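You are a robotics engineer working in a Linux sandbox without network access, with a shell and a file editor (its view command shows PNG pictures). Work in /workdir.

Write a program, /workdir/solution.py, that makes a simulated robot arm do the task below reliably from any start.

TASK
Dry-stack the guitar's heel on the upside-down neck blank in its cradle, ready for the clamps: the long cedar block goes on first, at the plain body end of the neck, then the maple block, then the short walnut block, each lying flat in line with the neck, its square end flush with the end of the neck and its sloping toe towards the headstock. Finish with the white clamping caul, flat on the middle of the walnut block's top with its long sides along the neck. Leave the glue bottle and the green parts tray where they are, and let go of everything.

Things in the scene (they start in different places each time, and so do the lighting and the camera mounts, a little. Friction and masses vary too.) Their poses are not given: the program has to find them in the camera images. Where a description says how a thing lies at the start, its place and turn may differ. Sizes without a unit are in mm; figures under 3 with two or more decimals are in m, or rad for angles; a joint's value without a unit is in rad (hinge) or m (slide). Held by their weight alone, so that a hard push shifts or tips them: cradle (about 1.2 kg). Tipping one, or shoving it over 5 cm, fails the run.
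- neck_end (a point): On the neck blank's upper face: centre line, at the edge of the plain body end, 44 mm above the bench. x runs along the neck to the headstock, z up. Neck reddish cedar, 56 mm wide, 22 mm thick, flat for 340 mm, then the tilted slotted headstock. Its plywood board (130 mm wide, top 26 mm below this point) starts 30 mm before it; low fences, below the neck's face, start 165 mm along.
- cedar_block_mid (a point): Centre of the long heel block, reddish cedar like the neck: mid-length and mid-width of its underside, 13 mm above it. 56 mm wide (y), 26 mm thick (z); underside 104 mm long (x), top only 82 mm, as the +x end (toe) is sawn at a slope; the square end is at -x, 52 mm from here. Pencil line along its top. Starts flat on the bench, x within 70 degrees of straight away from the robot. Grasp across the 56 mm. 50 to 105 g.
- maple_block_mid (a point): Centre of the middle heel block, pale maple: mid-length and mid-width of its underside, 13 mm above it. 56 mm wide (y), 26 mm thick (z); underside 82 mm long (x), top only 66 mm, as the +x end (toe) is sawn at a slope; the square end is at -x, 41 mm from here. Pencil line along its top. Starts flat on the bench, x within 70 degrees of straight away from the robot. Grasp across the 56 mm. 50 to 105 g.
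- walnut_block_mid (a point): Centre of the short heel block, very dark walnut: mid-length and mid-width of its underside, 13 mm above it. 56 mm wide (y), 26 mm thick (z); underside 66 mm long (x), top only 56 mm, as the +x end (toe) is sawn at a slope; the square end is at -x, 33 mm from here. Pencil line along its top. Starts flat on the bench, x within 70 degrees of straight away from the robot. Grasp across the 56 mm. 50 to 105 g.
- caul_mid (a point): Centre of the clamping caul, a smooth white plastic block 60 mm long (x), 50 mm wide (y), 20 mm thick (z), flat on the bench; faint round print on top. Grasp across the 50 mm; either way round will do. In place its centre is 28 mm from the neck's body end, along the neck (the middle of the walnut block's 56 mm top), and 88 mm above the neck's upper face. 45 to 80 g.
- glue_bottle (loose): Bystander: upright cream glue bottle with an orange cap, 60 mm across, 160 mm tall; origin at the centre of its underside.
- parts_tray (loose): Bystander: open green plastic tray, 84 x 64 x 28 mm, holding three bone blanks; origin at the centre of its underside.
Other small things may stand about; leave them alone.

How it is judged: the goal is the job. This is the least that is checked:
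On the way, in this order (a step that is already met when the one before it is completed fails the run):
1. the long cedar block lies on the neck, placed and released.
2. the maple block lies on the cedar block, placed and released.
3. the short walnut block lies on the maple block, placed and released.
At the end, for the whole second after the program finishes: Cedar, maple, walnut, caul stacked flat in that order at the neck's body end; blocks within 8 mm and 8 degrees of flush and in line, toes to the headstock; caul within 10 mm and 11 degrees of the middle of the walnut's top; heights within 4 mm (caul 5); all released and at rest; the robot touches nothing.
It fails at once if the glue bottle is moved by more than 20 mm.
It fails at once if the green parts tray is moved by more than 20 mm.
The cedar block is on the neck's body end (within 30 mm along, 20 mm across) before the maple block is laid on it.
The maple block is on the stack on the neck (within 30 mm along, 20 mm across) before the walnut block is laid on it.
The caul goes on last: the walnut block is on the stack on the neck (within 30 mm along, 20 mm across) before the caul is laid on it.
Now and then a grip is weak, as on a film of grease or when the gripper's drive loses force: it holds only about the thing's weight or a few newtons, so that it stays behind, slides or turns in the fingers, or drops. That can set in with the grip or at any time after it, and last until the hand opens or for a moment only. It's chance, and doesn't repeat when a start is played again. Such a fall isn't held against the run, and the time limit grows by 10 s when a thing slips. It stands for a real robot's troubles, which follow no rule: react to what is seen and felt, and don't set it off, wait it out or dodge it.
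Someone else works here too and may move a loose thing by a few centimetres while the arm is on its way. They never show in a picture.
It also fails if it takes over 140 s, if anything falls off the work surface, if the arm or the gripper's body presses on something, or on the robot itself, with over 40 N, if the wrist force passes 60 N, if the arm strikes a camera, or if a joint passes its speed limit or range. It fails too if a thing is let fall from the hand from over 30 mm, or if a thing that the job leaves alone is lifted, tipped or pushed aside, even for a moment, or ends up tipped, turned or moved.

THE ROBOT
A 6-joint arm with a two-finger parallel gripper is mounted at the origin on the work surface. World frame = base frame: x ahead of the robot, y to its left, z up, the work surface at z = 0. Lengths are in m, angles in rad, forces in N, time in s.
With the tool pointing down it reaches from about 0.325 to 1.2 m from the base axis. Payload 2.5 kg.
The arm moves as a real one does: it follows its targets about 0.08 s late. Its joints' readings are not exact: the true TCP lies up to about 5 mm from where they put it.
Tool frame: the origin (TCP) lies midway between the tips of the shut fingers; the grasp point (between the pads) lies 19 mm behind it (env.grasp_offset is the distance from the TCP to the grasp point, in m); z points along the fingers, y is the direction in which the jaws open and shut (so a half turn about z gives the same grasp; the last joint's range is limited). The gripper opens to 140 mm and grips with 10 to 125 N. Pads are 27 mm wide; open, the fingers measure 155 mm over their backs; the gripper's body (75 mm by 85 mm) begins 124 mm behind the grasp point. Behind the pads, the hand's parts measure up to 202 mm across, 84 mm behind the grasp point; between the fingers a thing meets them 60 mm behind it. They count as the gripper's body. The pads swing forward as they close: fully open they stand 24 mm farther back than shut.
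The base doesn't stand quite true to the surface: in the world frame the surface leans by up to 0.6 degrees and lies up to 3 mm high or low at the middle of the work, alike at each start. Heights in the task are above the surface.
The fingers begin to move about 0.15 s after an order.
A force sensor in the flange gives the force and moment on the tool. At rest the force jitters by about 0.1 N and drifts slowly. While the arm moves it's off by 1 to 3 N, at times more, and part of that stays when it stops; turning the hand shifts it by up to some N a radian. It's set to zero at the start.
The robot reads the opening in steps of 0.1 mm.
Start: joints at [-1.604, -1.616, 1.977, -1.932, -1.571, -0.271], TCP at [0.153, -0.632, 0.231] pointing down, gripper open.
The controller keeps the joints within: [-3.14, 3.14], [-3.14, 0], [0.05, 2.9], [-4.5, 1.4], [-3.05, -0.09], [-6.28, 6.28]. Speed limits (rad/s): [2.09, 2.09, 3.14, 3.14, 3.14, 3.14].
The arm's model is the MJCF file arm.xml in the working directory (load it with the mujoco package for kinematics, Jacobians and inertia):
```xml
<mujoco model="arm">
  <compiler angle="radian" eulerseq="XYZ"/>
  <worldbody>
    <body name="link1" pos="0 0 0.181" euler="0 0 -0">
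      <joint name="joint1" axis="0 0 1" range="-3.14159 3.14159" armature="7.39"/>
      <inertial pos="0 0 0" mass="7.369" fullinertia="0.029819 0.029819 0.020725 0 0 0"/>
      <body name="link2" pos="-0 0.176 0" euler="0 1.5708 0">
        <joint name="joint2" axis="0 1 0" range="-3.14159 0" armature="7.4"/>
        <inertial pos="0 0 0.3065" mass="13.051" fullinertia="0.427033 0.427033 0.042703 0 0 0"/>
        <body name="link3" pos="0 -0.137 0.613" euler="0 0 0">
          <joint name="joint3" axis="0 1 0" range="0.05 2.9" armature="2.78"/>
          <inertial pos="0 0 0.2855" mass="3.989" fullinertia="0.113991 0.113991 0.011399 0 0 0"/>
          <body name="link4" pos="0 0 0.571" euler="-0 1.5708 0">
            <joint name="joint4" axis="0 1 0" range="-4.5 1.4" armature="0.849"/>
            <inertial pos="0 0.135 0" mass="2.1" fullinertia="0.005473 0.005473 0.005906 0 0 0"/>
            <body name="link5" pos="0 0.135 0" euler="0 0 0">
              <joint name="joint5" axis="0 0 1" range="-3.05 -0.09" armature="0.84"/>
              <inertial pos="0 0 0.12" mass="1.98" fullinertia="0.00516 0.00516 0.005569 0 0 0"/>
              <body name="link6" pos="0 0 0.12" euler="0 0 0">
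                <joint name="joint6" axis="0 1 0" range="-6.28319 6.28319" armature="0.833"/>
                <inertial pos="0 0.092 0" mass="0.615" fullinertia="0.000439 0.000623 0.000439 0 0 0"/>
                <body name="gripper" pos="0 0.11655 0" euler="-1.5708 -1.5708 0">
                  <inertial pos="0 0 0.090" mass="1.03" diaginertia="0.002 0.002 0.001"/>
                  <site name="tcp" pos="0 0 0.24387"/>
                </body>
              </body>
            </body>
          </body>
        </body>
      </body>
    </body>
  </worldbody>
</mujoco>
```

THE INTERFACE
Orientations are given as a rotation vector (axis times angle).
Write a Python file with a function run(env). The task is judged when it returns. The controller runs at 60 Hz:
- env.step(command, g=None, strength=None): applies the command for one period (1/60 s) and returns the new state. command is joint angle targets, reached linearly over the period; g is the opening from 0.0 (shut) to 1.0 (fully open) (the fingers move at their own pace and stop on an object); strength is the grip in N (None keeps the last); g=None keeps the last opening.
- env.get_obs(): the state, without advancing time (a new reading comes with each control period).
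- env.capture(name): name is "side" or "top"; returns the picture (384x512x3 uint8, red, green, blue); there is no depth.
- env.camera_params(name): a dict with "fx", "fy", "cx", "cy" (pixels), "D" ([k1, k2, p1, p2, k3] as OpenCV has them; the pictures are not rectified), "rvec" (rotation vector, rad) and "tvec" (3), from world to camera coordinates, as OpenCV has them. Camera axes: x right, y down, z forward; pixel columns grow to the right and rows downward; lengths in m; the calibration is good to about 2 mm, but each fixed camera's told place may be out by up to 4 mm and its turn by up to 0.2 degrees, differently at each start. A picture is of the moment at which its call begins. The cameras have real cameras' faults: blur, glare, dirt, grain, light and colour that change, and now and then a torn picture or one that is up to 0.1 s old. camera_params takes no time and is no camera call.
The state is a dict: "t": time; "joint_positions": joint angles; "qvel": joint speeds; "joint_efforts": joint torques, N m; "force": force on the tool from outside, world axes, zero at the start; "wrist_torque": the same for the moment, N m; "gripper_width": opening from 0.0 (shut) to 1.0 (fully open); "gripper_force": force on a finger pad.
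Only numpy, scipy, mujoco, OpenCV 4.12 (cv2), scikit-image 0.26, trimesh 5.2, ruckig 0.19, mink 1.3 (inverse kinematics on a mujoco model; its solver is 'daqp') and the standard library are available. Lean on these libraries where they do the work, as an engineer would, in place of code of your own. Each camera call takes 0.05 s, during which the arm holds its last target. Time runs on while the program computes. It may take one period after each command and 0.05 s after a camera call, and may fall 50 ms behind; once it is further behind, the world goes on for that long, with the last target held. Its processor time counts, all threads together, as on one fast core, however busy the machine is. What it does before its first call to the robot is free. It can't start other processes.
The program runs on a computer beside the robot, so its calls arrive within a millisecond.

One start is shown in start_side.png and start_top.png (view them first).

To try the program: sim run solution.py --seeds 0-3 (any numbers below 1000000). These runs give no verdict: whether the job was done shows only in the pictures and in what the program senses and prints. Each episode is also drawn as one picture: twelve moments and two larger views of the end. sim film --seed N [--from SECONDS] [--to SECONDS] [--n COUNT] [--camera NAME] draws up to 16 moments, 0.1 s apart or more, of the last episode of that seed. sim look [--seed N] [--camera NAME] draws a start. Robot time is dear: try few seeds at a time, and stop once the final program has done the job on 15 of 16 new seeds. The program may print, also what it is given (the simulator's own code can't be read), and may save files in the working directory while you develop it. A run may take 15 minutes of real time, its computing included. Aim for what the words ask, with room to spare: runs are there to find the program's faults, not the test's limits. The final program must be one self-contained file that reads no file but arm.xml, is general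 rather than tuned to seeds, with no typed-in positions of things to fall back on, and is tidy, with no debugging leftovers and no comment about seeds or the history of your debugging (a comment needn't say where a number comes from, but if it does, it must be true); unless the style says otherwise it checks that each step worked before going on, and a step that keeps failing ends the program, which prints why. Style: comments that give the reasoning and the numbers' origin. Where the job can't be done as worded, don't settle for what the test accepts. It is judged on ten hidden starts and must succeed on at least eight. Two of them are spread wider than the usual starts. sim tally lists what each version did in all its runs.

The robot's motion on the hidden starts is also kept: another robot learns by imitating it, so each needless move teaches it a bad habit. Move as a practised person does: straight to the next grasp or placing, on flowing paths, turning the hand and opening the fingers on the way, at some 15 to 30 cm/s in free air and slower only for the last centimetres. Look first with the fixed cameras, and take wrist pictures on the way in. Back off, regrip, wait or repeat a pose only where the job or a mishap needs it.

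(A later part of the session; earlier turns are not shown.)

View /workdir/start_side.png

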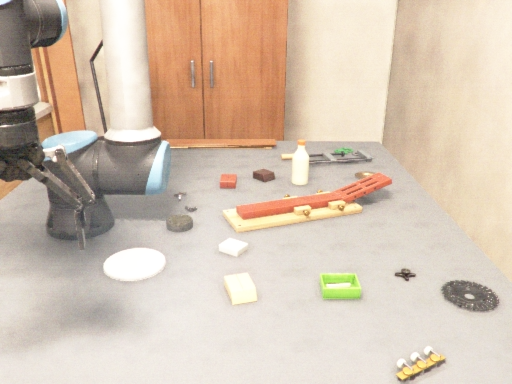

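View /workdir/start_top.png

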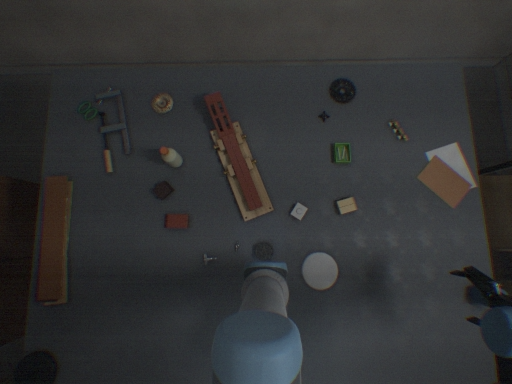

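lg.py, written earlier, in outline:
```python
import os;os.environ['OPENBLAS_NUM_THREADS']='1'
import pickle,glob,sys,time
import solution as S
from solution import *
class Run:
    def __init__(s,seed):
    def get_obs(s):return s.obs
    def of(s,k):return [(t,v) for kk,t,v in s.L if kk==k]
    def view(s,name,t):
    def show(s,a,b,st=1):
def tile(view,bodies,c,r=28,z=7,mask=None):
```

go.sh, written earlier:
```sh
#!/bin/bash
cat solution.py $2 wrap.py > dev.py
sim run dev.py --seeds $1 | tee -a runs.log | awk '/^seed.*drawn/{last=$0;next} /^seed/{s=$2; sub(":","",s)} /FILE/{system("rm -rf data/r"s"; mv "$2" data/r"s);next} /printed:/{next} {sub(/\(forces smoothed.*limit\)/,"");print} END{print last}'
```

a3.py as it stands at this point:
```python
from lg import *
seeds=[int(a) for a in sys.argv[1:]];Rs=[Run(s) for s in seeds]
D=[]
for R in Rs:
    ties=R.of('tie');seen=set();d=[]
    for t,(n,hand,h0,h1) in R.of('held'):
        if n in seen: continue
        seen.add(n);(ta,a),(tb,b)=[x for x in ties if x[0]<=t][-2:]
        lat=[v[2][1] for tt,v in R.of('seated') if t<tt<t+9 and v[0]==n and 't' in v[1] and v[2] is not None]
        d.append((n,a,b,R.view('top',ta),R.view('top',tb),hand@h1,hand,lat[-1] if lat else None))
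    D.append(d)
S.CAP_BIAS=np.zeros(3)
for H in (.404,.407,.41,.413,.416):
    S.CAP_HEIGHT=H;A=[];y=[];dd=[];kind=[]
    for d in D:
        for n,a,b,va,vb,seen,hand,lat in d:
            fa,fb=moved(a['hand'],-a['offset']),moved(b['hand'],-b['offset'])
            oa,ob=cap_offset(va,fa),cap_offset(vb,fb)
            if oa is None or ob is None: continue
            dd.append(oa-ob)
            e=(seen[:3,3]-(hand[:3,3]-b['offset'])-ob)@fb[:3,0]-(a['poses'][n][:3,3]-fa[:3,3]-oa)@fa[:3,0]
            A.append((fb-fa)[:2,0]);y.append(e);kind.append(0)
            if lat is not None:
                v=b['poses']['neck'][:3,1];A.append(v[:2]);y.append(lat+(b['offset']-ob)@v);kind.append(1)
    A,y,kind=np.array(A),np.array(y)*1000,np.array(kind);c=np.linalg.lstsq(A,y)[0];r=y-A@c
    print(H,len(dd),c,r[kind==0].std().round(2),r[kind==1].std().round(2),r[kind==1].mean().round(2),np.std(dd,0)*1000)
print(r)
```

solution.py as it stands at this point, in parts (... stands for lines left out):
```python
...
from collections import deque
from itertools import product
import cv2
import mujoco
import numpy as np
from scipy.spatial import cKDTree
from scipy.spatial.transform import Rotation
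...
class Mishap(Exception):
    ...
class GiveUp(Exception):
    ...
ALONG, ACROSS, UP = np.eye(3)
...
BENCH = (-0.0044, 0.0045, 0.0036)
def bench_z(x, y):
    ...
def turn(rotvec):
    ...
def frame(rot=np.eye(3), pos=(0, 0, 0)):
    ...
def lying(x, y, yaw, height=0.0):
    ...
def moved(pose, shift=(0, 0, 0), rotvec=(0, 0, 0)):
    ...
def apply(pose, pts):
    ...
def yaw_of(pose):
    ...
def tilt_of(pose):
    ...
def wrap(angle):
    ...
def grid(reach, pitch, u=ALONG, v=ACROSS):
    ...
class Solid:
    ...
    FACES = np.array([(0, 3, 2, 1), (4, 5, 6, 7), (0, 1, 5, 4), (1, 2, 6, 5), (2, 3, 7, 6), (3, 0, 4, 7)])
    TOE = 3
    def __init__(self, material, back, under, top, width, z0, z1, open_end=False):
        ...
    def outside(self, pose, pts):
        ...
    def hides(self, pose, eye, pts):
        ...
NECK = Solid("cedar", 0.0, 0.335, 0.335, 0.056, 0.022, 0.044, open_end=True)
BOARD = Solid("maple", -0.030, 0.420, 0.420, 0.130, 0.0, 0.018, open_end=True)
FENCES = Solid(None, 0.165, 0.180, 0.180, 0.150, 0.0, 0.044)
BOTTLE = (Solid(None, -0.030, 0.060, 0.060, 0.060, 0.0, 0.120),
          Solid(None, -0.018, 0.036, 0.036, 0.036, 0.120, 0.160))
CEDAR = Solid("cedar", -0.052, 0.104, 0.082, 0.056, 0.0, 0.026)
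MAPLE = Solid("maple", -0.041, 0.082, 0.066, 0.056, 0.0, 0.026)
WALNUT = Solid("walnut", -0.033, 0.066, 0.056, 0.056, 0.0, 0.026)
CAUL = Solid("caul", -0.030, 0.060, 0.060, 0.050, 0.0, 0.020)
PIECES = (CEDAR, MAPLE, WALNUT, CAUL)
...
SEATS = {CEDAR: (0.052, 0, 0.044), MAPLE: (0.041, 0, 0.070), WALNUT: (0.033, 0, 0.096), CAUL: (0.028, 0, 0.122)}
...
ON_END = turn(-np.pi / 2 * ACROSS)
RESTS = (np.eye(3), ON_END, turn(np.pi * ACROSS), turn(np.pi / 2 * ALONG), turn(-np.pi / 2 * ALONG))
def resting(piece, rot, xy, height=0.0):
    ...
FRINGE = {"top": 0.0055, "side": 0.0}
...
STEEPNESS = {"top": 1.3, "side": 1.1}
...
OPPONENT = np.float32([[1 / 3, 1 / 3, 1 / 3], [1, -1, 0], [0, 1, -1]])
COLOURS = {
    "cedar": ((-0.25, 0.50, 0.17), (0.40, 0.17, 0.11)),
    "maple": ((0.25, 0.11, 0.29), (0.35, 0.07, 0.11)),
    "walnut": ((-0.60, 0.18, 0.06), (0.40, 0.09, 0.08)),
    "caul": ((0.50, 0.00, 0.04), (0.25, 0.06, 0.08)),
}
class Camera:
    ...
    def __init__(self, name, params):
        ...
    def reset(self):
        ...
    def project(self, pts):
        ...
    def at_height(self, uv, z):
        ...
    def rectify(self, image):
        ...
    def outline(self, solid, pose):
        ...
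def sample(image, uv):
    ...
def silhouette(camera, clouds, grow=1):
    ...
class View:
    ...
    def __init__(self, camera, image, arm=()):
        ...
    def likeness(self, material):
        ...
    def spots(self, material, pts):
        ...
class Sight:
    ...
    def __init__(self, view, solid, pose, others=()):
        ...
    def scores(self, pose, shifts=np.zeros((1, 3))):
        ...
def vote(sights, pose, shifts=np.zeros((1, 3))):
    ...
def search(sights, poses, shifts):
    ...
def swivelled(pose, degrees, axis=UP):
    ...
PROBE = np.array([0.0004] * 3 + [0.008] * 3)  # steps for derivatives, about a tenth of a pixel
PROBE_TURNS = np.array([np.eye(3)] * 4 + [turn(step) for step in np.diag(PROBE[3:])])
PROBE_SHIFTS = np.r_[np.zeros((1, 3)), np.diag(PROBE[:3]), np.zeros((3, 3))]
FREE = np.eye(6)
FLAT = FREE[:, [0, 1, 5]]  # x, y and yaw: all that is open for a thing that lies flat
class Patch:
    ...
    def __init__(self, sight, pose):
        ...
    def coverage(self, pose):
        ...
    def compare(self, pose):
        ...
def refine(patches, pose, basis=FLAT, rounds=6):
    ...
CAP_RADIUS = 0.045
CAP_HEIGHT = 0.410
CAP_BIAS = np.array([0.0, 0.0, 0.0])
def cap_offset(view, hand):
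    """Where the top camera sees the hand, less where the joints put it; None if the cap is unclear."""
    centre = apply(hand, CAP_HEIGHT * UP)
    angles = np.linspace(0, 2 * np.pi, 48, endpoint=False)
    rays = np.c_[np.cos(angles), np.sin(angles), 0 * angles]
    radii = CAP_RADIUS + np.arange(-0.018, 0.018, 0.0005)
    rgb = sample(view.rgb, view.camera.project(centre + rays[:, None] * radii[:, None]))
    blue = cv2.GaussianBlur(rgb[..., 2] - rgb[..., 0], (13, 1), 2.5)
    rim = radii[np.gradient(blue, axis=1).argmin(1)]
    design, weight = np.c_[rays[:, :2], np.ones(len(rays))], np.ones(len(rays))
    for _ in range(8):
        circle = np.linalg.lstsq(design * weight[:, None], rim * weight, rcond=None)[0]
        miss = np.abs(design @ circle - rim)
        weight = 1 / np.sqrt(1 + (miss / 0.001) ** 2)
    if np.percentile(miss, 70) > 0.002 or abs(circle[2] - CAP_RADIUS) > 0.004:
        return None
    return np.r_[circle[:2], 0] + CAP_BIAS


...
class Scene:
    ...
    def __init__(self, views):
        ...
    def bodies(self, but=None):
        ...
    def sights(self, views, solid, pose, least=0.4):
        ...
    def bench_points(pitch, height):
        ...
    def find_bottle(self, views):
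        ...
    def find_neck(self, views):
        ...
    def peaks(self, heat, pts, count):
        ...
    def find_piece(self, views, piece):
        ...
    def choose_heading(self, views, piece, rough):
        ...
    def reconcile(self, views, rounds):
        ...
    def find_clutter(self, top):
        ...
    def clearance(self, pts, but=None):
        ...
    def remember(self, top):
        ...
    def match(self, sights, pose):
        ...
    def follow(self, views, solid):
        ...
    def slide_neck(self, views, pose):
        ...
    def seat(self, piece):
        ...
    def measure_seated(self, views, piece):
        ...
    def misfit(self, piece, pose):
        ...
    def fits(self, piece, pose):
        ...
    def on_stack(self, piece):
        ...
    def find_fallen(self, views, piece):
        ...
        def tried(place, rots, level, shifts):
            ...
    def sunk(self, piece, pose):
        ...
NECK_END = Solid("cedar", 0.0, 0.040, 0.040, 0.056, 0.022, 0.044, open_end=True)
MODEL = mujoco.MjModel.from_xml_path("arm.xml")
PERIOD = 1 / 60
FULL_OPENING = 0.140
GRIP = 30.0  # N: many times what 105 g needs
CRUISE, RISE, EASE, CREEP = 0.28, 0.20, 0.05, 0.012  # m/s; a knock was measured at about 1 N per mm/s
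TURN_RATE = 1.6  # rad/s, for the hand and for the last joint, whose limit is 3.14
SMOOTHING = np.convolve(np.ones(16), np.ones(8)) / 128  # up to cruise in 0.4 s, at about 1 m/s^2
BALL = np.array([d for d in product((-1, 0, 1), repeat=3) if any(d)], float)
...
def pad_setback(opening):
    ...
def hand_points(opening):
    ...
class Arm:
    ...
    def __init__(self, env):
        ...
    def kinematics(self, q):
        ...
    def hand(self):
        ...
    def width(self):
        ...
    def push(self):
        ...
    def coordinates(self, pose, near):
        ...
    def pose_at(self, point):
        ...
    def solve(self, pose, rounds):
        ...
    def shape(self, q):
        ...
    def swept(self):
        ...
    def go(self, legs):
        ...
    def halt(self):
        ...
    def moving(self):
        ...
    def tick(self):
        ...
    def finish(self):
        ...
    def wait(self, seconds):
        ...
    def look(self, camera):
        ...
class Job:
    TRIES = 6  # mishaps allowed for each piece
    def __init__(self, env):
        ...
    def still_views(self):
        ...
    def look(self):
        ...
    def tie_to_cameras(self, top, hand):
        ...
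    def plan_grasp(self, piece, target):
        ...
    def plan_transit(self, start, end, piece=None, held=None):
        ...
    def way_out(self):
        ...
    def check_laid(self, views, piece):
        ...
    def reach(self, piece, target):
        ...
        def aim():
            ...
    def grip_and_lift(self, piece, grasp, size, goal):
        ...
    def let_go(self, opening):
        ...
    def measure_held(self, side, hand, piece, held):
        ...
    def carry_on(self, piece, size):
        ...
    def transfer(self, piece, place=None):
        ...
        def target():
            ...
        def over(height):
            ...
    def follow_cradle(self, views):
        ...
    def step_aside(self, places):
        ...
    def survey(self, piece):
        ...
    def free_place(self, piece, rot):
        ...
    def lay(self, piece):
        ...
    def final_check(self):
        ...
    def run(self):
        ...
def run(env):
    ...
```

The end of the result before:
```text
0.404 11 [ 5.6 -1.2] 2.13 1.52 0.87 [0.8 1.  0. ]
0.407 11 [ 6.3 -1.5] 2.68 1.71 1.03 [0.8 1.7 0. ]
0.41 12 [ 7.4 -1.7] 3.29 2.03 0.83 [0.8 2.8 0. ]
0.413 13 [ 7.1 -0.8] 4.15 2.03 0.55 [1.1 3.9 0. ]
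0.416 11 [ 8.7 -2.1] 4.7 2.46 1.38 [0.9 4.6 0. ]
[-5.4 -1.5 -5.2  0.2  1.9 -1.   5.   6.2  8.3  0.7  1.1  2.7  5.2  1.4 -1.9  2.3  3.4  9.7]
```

```bash
cd /workdir; cat > a4.py <<'E'
from lg import *
from scipy.optimize import least_squares
D=[];tiles=[];seeds=[int(a) for a in sys.argv[1:]]
ang=np.linspace(0,2*np.pi,48,endpoint=False);rays=np.c_[np.cos(ang),np.sin(ang),0*ang];radii=.045+np.arange(-.02,.02,.0005)
for k,s in enumerate(seeds):
    R=Run(s)
    for t,a in R.of('tie')[:8]:
        v=R.view('top',t);c=apply(moved(a['hand'],-a['offset']),.4*UP)
        rgb=sample(v.rgb,v.camera.project(c+rays[:,None]*radii[:,None]))
        rim=radii[np.gradient(cv2.GaussianBlur(rgb[...,2]-rgb[...,0],(13,1),2.5),axis=1).argmin(1)]
        D.append((k,(c-v.camera.eye)/(v.camera.eye-c)[2],rim));im=tile(v,[],c,r=24,z=5)
        for u in v.camera.project(c+rays*rim[:,None])-v.camera.project(c): cv2.circle(im,tuple(np.int32((u+24)*5)),1,(255,0,0),-1)
        tiles.append(im)
save([tiles[i:i+8] for i in range(0,32,8)])
def res(p):
    o=[]
    for k,s,rim in D:
        q=rays@s;o.append(p[0]+p[1]*q+p[2]*np.abs(q)+p[3]*q*q+rays[:,:2]@p[4+2*k:6+2*k]-rim*1000)
    return np.concatenate(o)
r=least_squares(res,np.r_[45,np.zeros(3+2*len(seeds))],loss='soft_l1',f_scale=.5);print(r.x,np.percentile(abs(r.fun),[50,70,90]))
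E
python a4.py 0 1 2 3
```

View /workdir/v.png

```text
[46.1  3.9 -6.5  6.1  1.3  1.1 -3.4  2.2  1.8  2.8 -0.6  4.4] [1.1 1.8 3.1]
```

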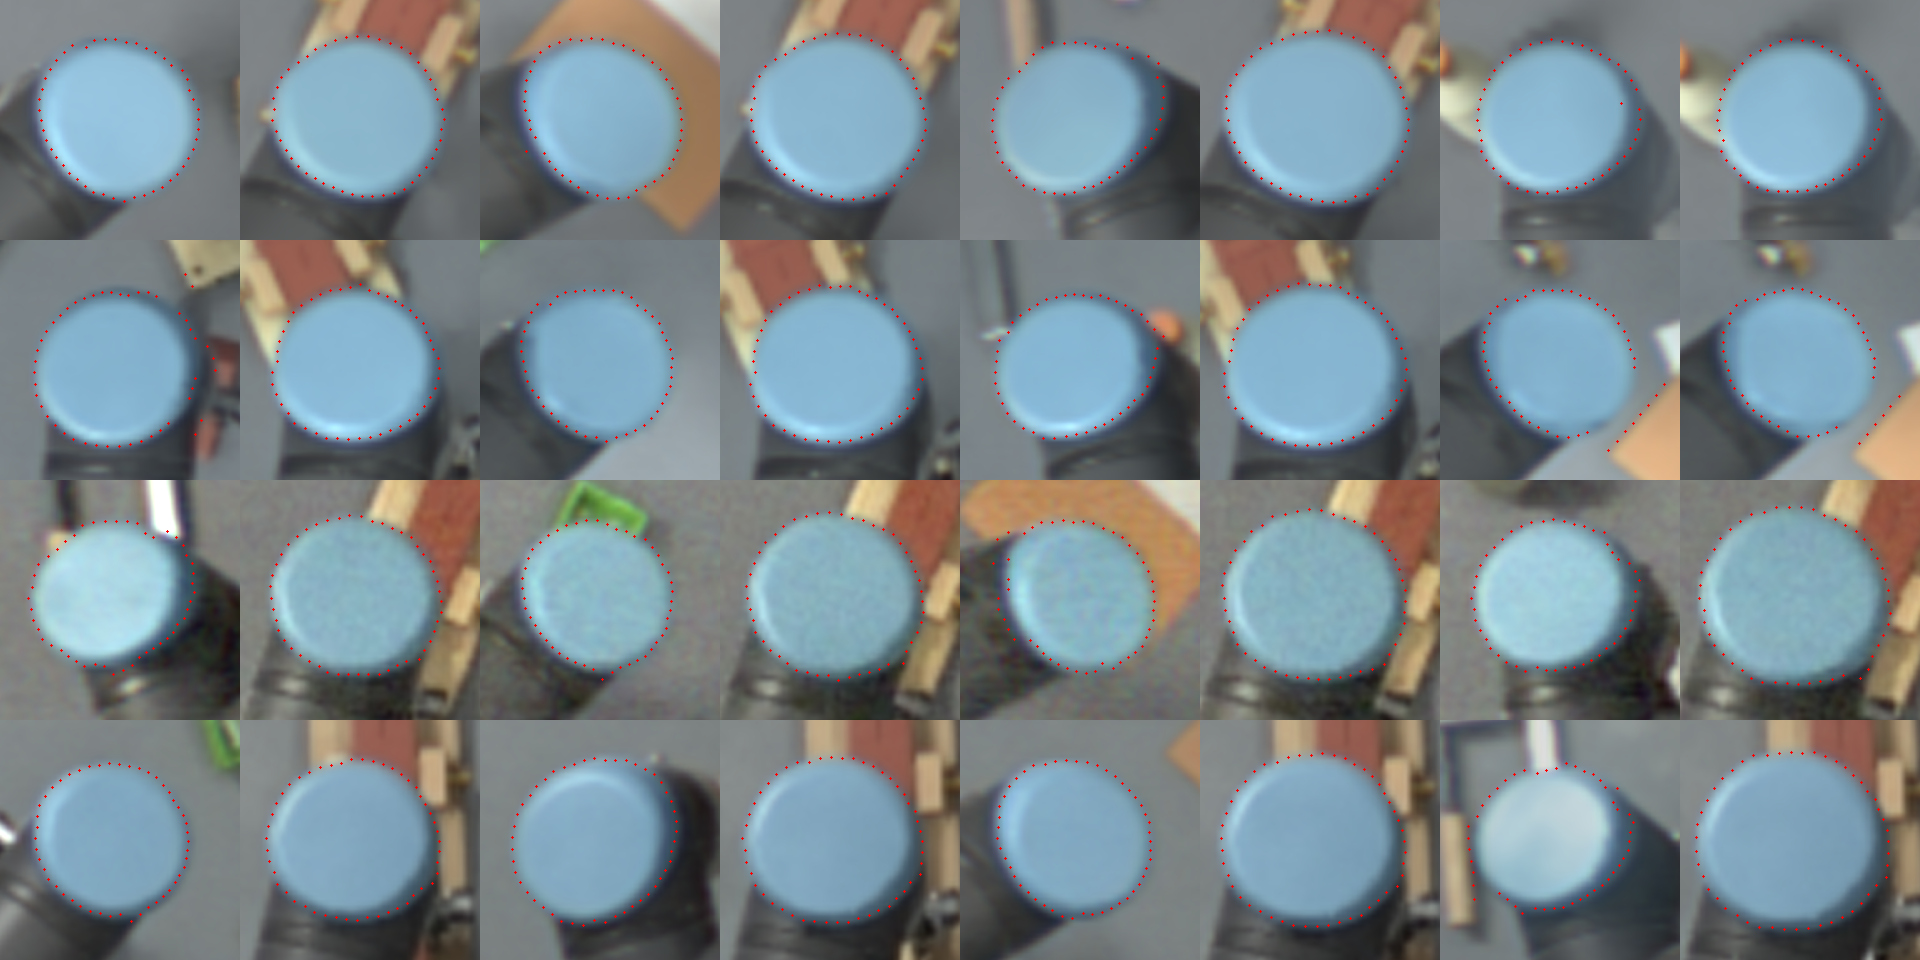

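```bash
cd /workdir; cat > a4.py <<'E'
from lg import *
from scipy.optimize import least_squares
D=[];seeds=[int(a) for a in sys.argv[1:]]
ang=np.linspace(0,2*np.pi,48,endpoint=False);rays=np.c_[np.cos(ang),np.sin(ang),0*ang];radii=.045+np.arange(-.015,.015,.0005)
for k,s in enumerate(seeds):
    R=Run(s)
    for t,a in R.of('tie')[:8]:
        v=R.view('top',t);h=R.arm.kinematics(v.obs['joint_positions']);c=apply(h,.4*UP)
        out=R.arm.data.xmat[5].reshape(3,3)[:,2];W=frame(np.c_[out,np.cross(h[:3,2],out),h[:3,2]],h[:3,3])
        rgb=sample(v.rgb,v.camera.project(c+rays[:,None]*radii[:,None]))
        rim=radii[np.gradient(cv2.GaussianBlur(rgb[...,2]-rgb[...,0],(13,1),2.5),axis=1).argmin(1)]
        D.append((k,W,v.camera.eye,c+rays*rim[:,None]))
def res(p):
    o=[]
    for k,W,eye,P in D:
        I=np.linalg.inv(moved(W,np.r_[p[6+2*k:8+2*k],0]/1000));e=apply(I,eye)*1000;d=apply(I,P)*1000-e
        n=np.array([p[1],0,1]);Q=e+d*((p[0]-e@n)/(d@n))[:,None]
        o.append((np.hypot((Q[:,0]-p[2])/p[4],(Q[:,1]-p[3])/p[5])-1)*45)
    return np.concatenate(o)
np.set_printoptions(precision=2)
r=least_squares(res,np.r_[400,0,0,0,45,45,np.zeros(2*len(seeds))],loss='soft_l1',f_scale=.5);print(r.x,np.percentile(abs(r.fun),[50,70,90]))
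E
python a4.py 0 1 2 3
```

```text
[410.08   0.07  -5.49  -0.91  44.13  45.99   4.69   0.11   0.     1.51   5.44   1.99   3.52   3.13] [0.88 1.38 2.52]
```

```bash
cd /workdir; sed -i 's/np.percentile(miss, 70) > 0.002/np.percentile(miss, 70) > 0.003/; s/(miss \/ 0.001) \*\* 2/(miss \/ 0.003) ** 2/' solution.py; sed -i 's/(.404,.407,.41,.413,.416)/(.394,.396,.398,.402,.404,.40)/' a3.py; python a3.py 0 1 2 3
```

```text
0.394 16 [ 2.3 -0.2] 2.64 1.03 0.4 [1.6 4.3 0. ]
0.396 16 [ 2.8 -0.2] 2.3 1.07 0.33 [1.4 3.4 0. ]
0.398 16 [ 3.4 -0.1] 2.04 1.13 0.27 [1.3 2.5 0. ]
0.402 16 [ 4.4 -0.1] 2.17 1.31 0.21 [1.  1.1 0. ]
0.404 16 [ 5.  -0.1] 2.41 1.45 0.17 [0.9 0.9 0. ]
0.4 16 [ 3.9 -0.1] 2.04 1.21 0.21 [1.2 1.7 0. ]
[-0.4 -1.1  1.1  0.6 -0.6 -0.8  2.4 -0.8 -1.6  3.1  3.3  0.9  1.7  4.   3.3  2.2 -0.1  3.2  0.7 -0.1 -2.1 -1.   0.   4.5 -0.5 -0.2]
```

```bash
cd /workdir; sed -i 's/^CAP_HEIGHT = .*/CAP_HEIGHT = 0.401/; s/^CAP_BIAS = .*/CAP_BIAS = np.array([0.004, 0.0, 0.0])/' solution.py; ./go.sh 4-9
```

```text
seed 4: ran (30.0 s, 0.93 s of it while the program computed)
  peaks : {'wrist_N': 8.19, 'joint_speed': 0.39}
      1.2 start
      9.3 held cedar [2.8 0. ] rot 0 m 0.64 off [ 0.7 -0.1] tilt 0 F 30
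     12.7    seated cedar st m 0.84 [ 0.3  0.4 -0.5]
     15.1 held maple [1.4 0. ] rot 0 m 0.94 off [ 0.5 -0.2] tilt 0 F 30
     18.6    seated maple st m 0.95 [-0.5  2.4  1.5]
     21.0 held walnut [0. 0.] rot 0 m 0.89 off [0.5 0. ] tilt 0 F 30
     24.4    seated walnut st m 1.04 [ 2.5  1.  -4.1]
     26.7 held caul [0.6 0. ] rot 0 m 1.34 off [0.5 0.1] tilt 0 F 30
     28.7    seated cedar s m 0.36 [ 0.7  0.4 -0.5]
     28.7    seated maple s m 1.41 [-1.8  2.4  1.5]
     28.7    seated walnut s m 0.98 [-1.3  1.  -4.1]
     28.7    seated caul s m 1.42 [-0. -0.  0.]
    The heel is stacked.
seed 5: ran (27.74 s, 0.56 s of it while the program computed)
  peaks : {'wrist_N': 11.9, 'joint_speed': 0.49}
      0.9 start
      6.9 held cedar [-0.9  0. ] rot 0 m 0.66 off [1.3 1. ] tilt 0 F 31
     10.4    seated cedar st m 0.76 [1.9 0.1 1. ]
     13.0 held maple [-2.7  0. ] rot 0 m 0.84 off [1.  1.1] tilt 0 F 31
     16.1    seated maple st m 0.78 [ 1.2  2.1 -0.5]
     18.2 held walnut [-2.5  0. ] rot 0 m 0.83 off [1.1 0.9] tilt 0 F 30
     22.0    seated walnut ts m 1.06 [-0.3 -0.3  1.6]
     24.7 held caul [1.  1.4] rot 6 m 0.74 off [0.9 0.8] tilt 0 F 30
     26.4    seated cedar s m 0.49 [2.6 0.1 1. ]
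     26.4    seated maple s m 1.14 [ 1.4  2.1 -0.5]
     26.4    seated walnut s m 0.96 [-0.6 -0.3  1.6]
     26.4    seated caul s m 0.89 [0.9 0.  0. ]
    The heel is stacked.
seed 6: ran (32.14 s, 0.69 s of it while the program computed)
  peaks : {'wrist_N': 10.79, 'joint_speed': 0.66}
      0.9 start
      8.6 held cedar [0.5 0. ] rot 0 m 0.77 off [0.6 2.6] tilt 0 F 31
     12.4    seated cedar st m 0.70 [ 0.2 -0.2  1.9]
     15.3 held maple [3.5 0. ] rot 0 m 0.89 off [0.4 2.6] tilt 0 F 30
     18.8    seated maple st m 0.75 [-1.1 -0.8  2. ]
     21.3 held walnut [1.8 0. ] rot 0 m 1.04 off [0.1 2.7] tilt 0 F 30
     24.8    seated walnut st m 1.01 [-0.5  0.8  0.7]
     27.4 held caul [2.6 0. ] rot 0 m 0.72 off [0.4 2.7] tilt 0 F 30
     29.3    seated cedar s m 0.27 None
    At 29.0 s: the cedar is not clearly in place.
      stall 0.07 at 29.0
     30.8    seated caul ts m 1.17 [-1.6 -0.7  2.3]
     30.8    seated walnut s m 1.20 [-0.6  0.8  0.7]
     30.8    seated maple s m 0.87 [-0.7 -0.8  2. ]
     30.8    seated cedar s m 0.28 None
    The heel is stacked.
seed 7: ran (100.62 s, 1.01 s of it while the program computed)
  peaks : {'wrist_N': 19.94, 'joint_speed': 0.47}
      0.9 start
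    The grip on the cedar is weak; gripping again.
      9.3 held cedar [-1.  0.] rot 0 m 0.60 off [1.6 1.3] tilt 0 F 31
      stall 0.08 at 9.2
     12.9    seated cedar ts m 0.80 [ 0.5 -0.1 -0.2]
     15.3 held maple [-1.9 -3.1] rot 0 m 0.64 off [1.3 1. ] tilt 0 F 38
     18.6    seated maple st m 0.90 [ 0.7 -0.2  0.3]
    The cradle has been moved; following it.
     21.0 held walnut [-3.4  0. ] rot 0 m 0.60 off [1.5 0.8] tilt 0 F 30
     24.8    seated walnut ts m 0.93 [-0.8 -0.6  2.5]
     27.5 held caul [-1.6  0. ] rot 0 m 0.75 off [1.5 1.4] tilt 0 F 31
     29.5    seated cedar s m 0.30 [-13.3  -0.1  -0.2]
    At 29.2 s: the cedar is not clearly in place.
      stall 0.06 at 29.2
     31.2    seated caul ts m 1.27 [-0.4 -0.7  0.5]
     31.2    seated walnut s m 0.85 [-0.1 -0.6  2.5]
     31.2    seated maple s m 0.70 [-12.8  -0.2   0.3]
     31.2    seated cedar s m 0.28 None
      stall 0.06 at 30.9
    The grip on the caul is weak; gripping again.
     36.2 held caul [0. 0.] rot 0 m 0.83 off [1.5 0.3] tilt 0 F 32
     41.7 held walnut [-0.1  0. ] rot 0 m 0.78 off [3.1 1.8] tilt 0 F 30
     46.2 held maple [-1.4  0. ] rot 0 m 0.60 off [1.4 0.9] tilt 0 F 31
     49.4    seated maple st m 0.87 [-0.5  0.2  0.6]
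     51.6 held walnut [-1.8  0. ] rot 0 m 0.76 off [1.4 0.9] tilt 0 F 30
     54.9    seated walnut s m 0.84 [0.1 0.  0. ]
     57.2 held caul [-1.3  0. ] rot 0 m 0.70 off [1.5 1.2] tilt 0 F 30
     59.2    seated cedar s m 0.35 [-13.2  -0.1  -0.2]
    At 58.9 s: the cedar is not clearly in place.
      stall 0.07 at 58.9
     60.9    seated caul ts m 1.26 [ 0.6 -0.7  0.5]
     60.9    seated walnut s m 1.03 [0.3 0.  0. ]
     60.9    seated maple s m 0.64 [-0.1  0.2  0.6]
     60.9    seated cedar s m 0.36 [-13.2  -0.1  -0.2]
      stall 0.05 at 60.6
     65.2 held caul [-3.6  4.7] rot 12 m 0.42 off [1.6 0. ] tilt 0 F 32
     70.8 held walnut [0.5 0. ] rot 0 m 0.68 off [3.1 2.1] tilt 0 F 31
     76.1 held maple [1.1 0. ] rot 0 m 0.55 off [2.6 0.3] tilt 0 F 31
    The cradle has been moved; following it.
     80.6 held cedar [-14.6   0. ] rot 0 m 0.35 off [1.5 0.8] tilt 0 F 31
      stall 0.05 at 80.5
     84.2    seated cedar s m 0.56 [ 0.5 -0.   0. ]
     86.4 held maple [-1.1  0. ] rot 0 m 0.64 off [1.3 1.2] tilt 0 F 31
     89.6    seated maple st m 0.85 [ 0.3 -0.5 -0.6]
     91.8 held walnut [-2.  0.] rot 0 m 0.73 off [1.1 1. ] tilt 0 F 30
     95.0    seated walnut s m 0.88 [ 0.  0. -0.]
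     97.4 held caul [2.5 0. ] rot 0 m 0.70 off [1.  1.4] tilt 0 F 30
     99.3    seated cedar s m 0.33 [0.9 0.  0. ]
     99.3    seated maple s m 0.75 [ 0.5 -0.5 -0.6]
     99.3    seated walnut s m 1.03 [-0.  0. -0.]
     99.3    seated caul s m 1.10 [-0.  0.  0.]
    The heel is stacked.
seed 8: ran (31.74 s, 1.01 s of it while the program computed)
  peaks : {'wrist_N': 9.4, 'joint_speed': 0.68}; upsets: ['cradle was moved 16 mm at 6.8 s']
      1.2 start
    The grip on the cedar is weak; gripping again.
      7.8 held cedar [1.5 0. ] rot 0 m 0.83 off [ 0.7 -1.6] tilt 0 F 31
    The cradle has been moved; following it.
      stall 0.08 at 7.8
     11.7    seated cedar st m 0.88 [ 0.5 -0.3  1.3]
     14.1 held maple [3.1 0. ] rot 0 m 0.83 off [ 0.5 -2.1] tilt 0 F 30
     18.5    seated maple st m 0.84 [0.7 0.5 1.3]
     22.0 held walnut [2.3 0. ] rot 0 m 0.82 off [ 0.2 -2.2] tilt 0 F 30
     25.7    seated walnut ts m 1.08 [ 1.   3.  -0.3]
     28.4 held caul [1.6 0. ] rot 0 m 1.54 off [ 0.1 -2.1] tilt 0 F 30
     30.4    seated cedar s m 0.67 [ 0.  -0.3  1.3]
     30.4    seated maple s m 1.19 [0.9 0.5 1.3]
     30.4    seated walnut s m 1.26 [ 2.4  3.  -0.3]
     30.4    seated caul s m 1.89 [-0.3  0.   0. ]
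    The heel is stacked.
seed 9: ran (28.9 s, 0.62 s of it while the program computed)
  peaks : {'wrist_N': 7.16, 'joint_speed': 0.49}; upsets: ['cradle was moved 22 mm at 4.8 s']
      0.9 start
      6.0 held cedar [-4.6  0. ] rot 0 m 0.70 off [3.2 4.3] tilt 0 F 30
     10.3    seated cedar st m 0.50 [-0.7 -4.3  2.3]
     13.6 held maple [-0.2  0. ] rot 0 m 0.77 off [3.  4.6] tilt 0 F 30
     17.0    seated maple st m 1.04 [-1.  -3.  -0.2]
     19.4 held walnut [-2.5  0. ] rot 0 m 1.01 off [3.7 4.4] tilt 0 F 30
     23.1    seated walnut st m 1.08 [-0.5 -3.  -0.9]
     25.6 held caul [-0.6  0. ] rot 0 m 0.76 off [3.6 4.4] tilt 0 F 30
     27.6    seated cedar ts m 0.95 [-0.7 -4.3  2.3]
     27.6    seated maple s m 0.88 [-0.6 -3.  -0.2]
     27.6    seated walnut s m 0.99 [-0.1 -3.  -0.9]
     27.6    seated caul s m 1.04 [-1.1 -0.   0. ]
    The heel is stacked.
6 run
seed 9 drawn, picture: /workdir/pics/film_42_9.png
```

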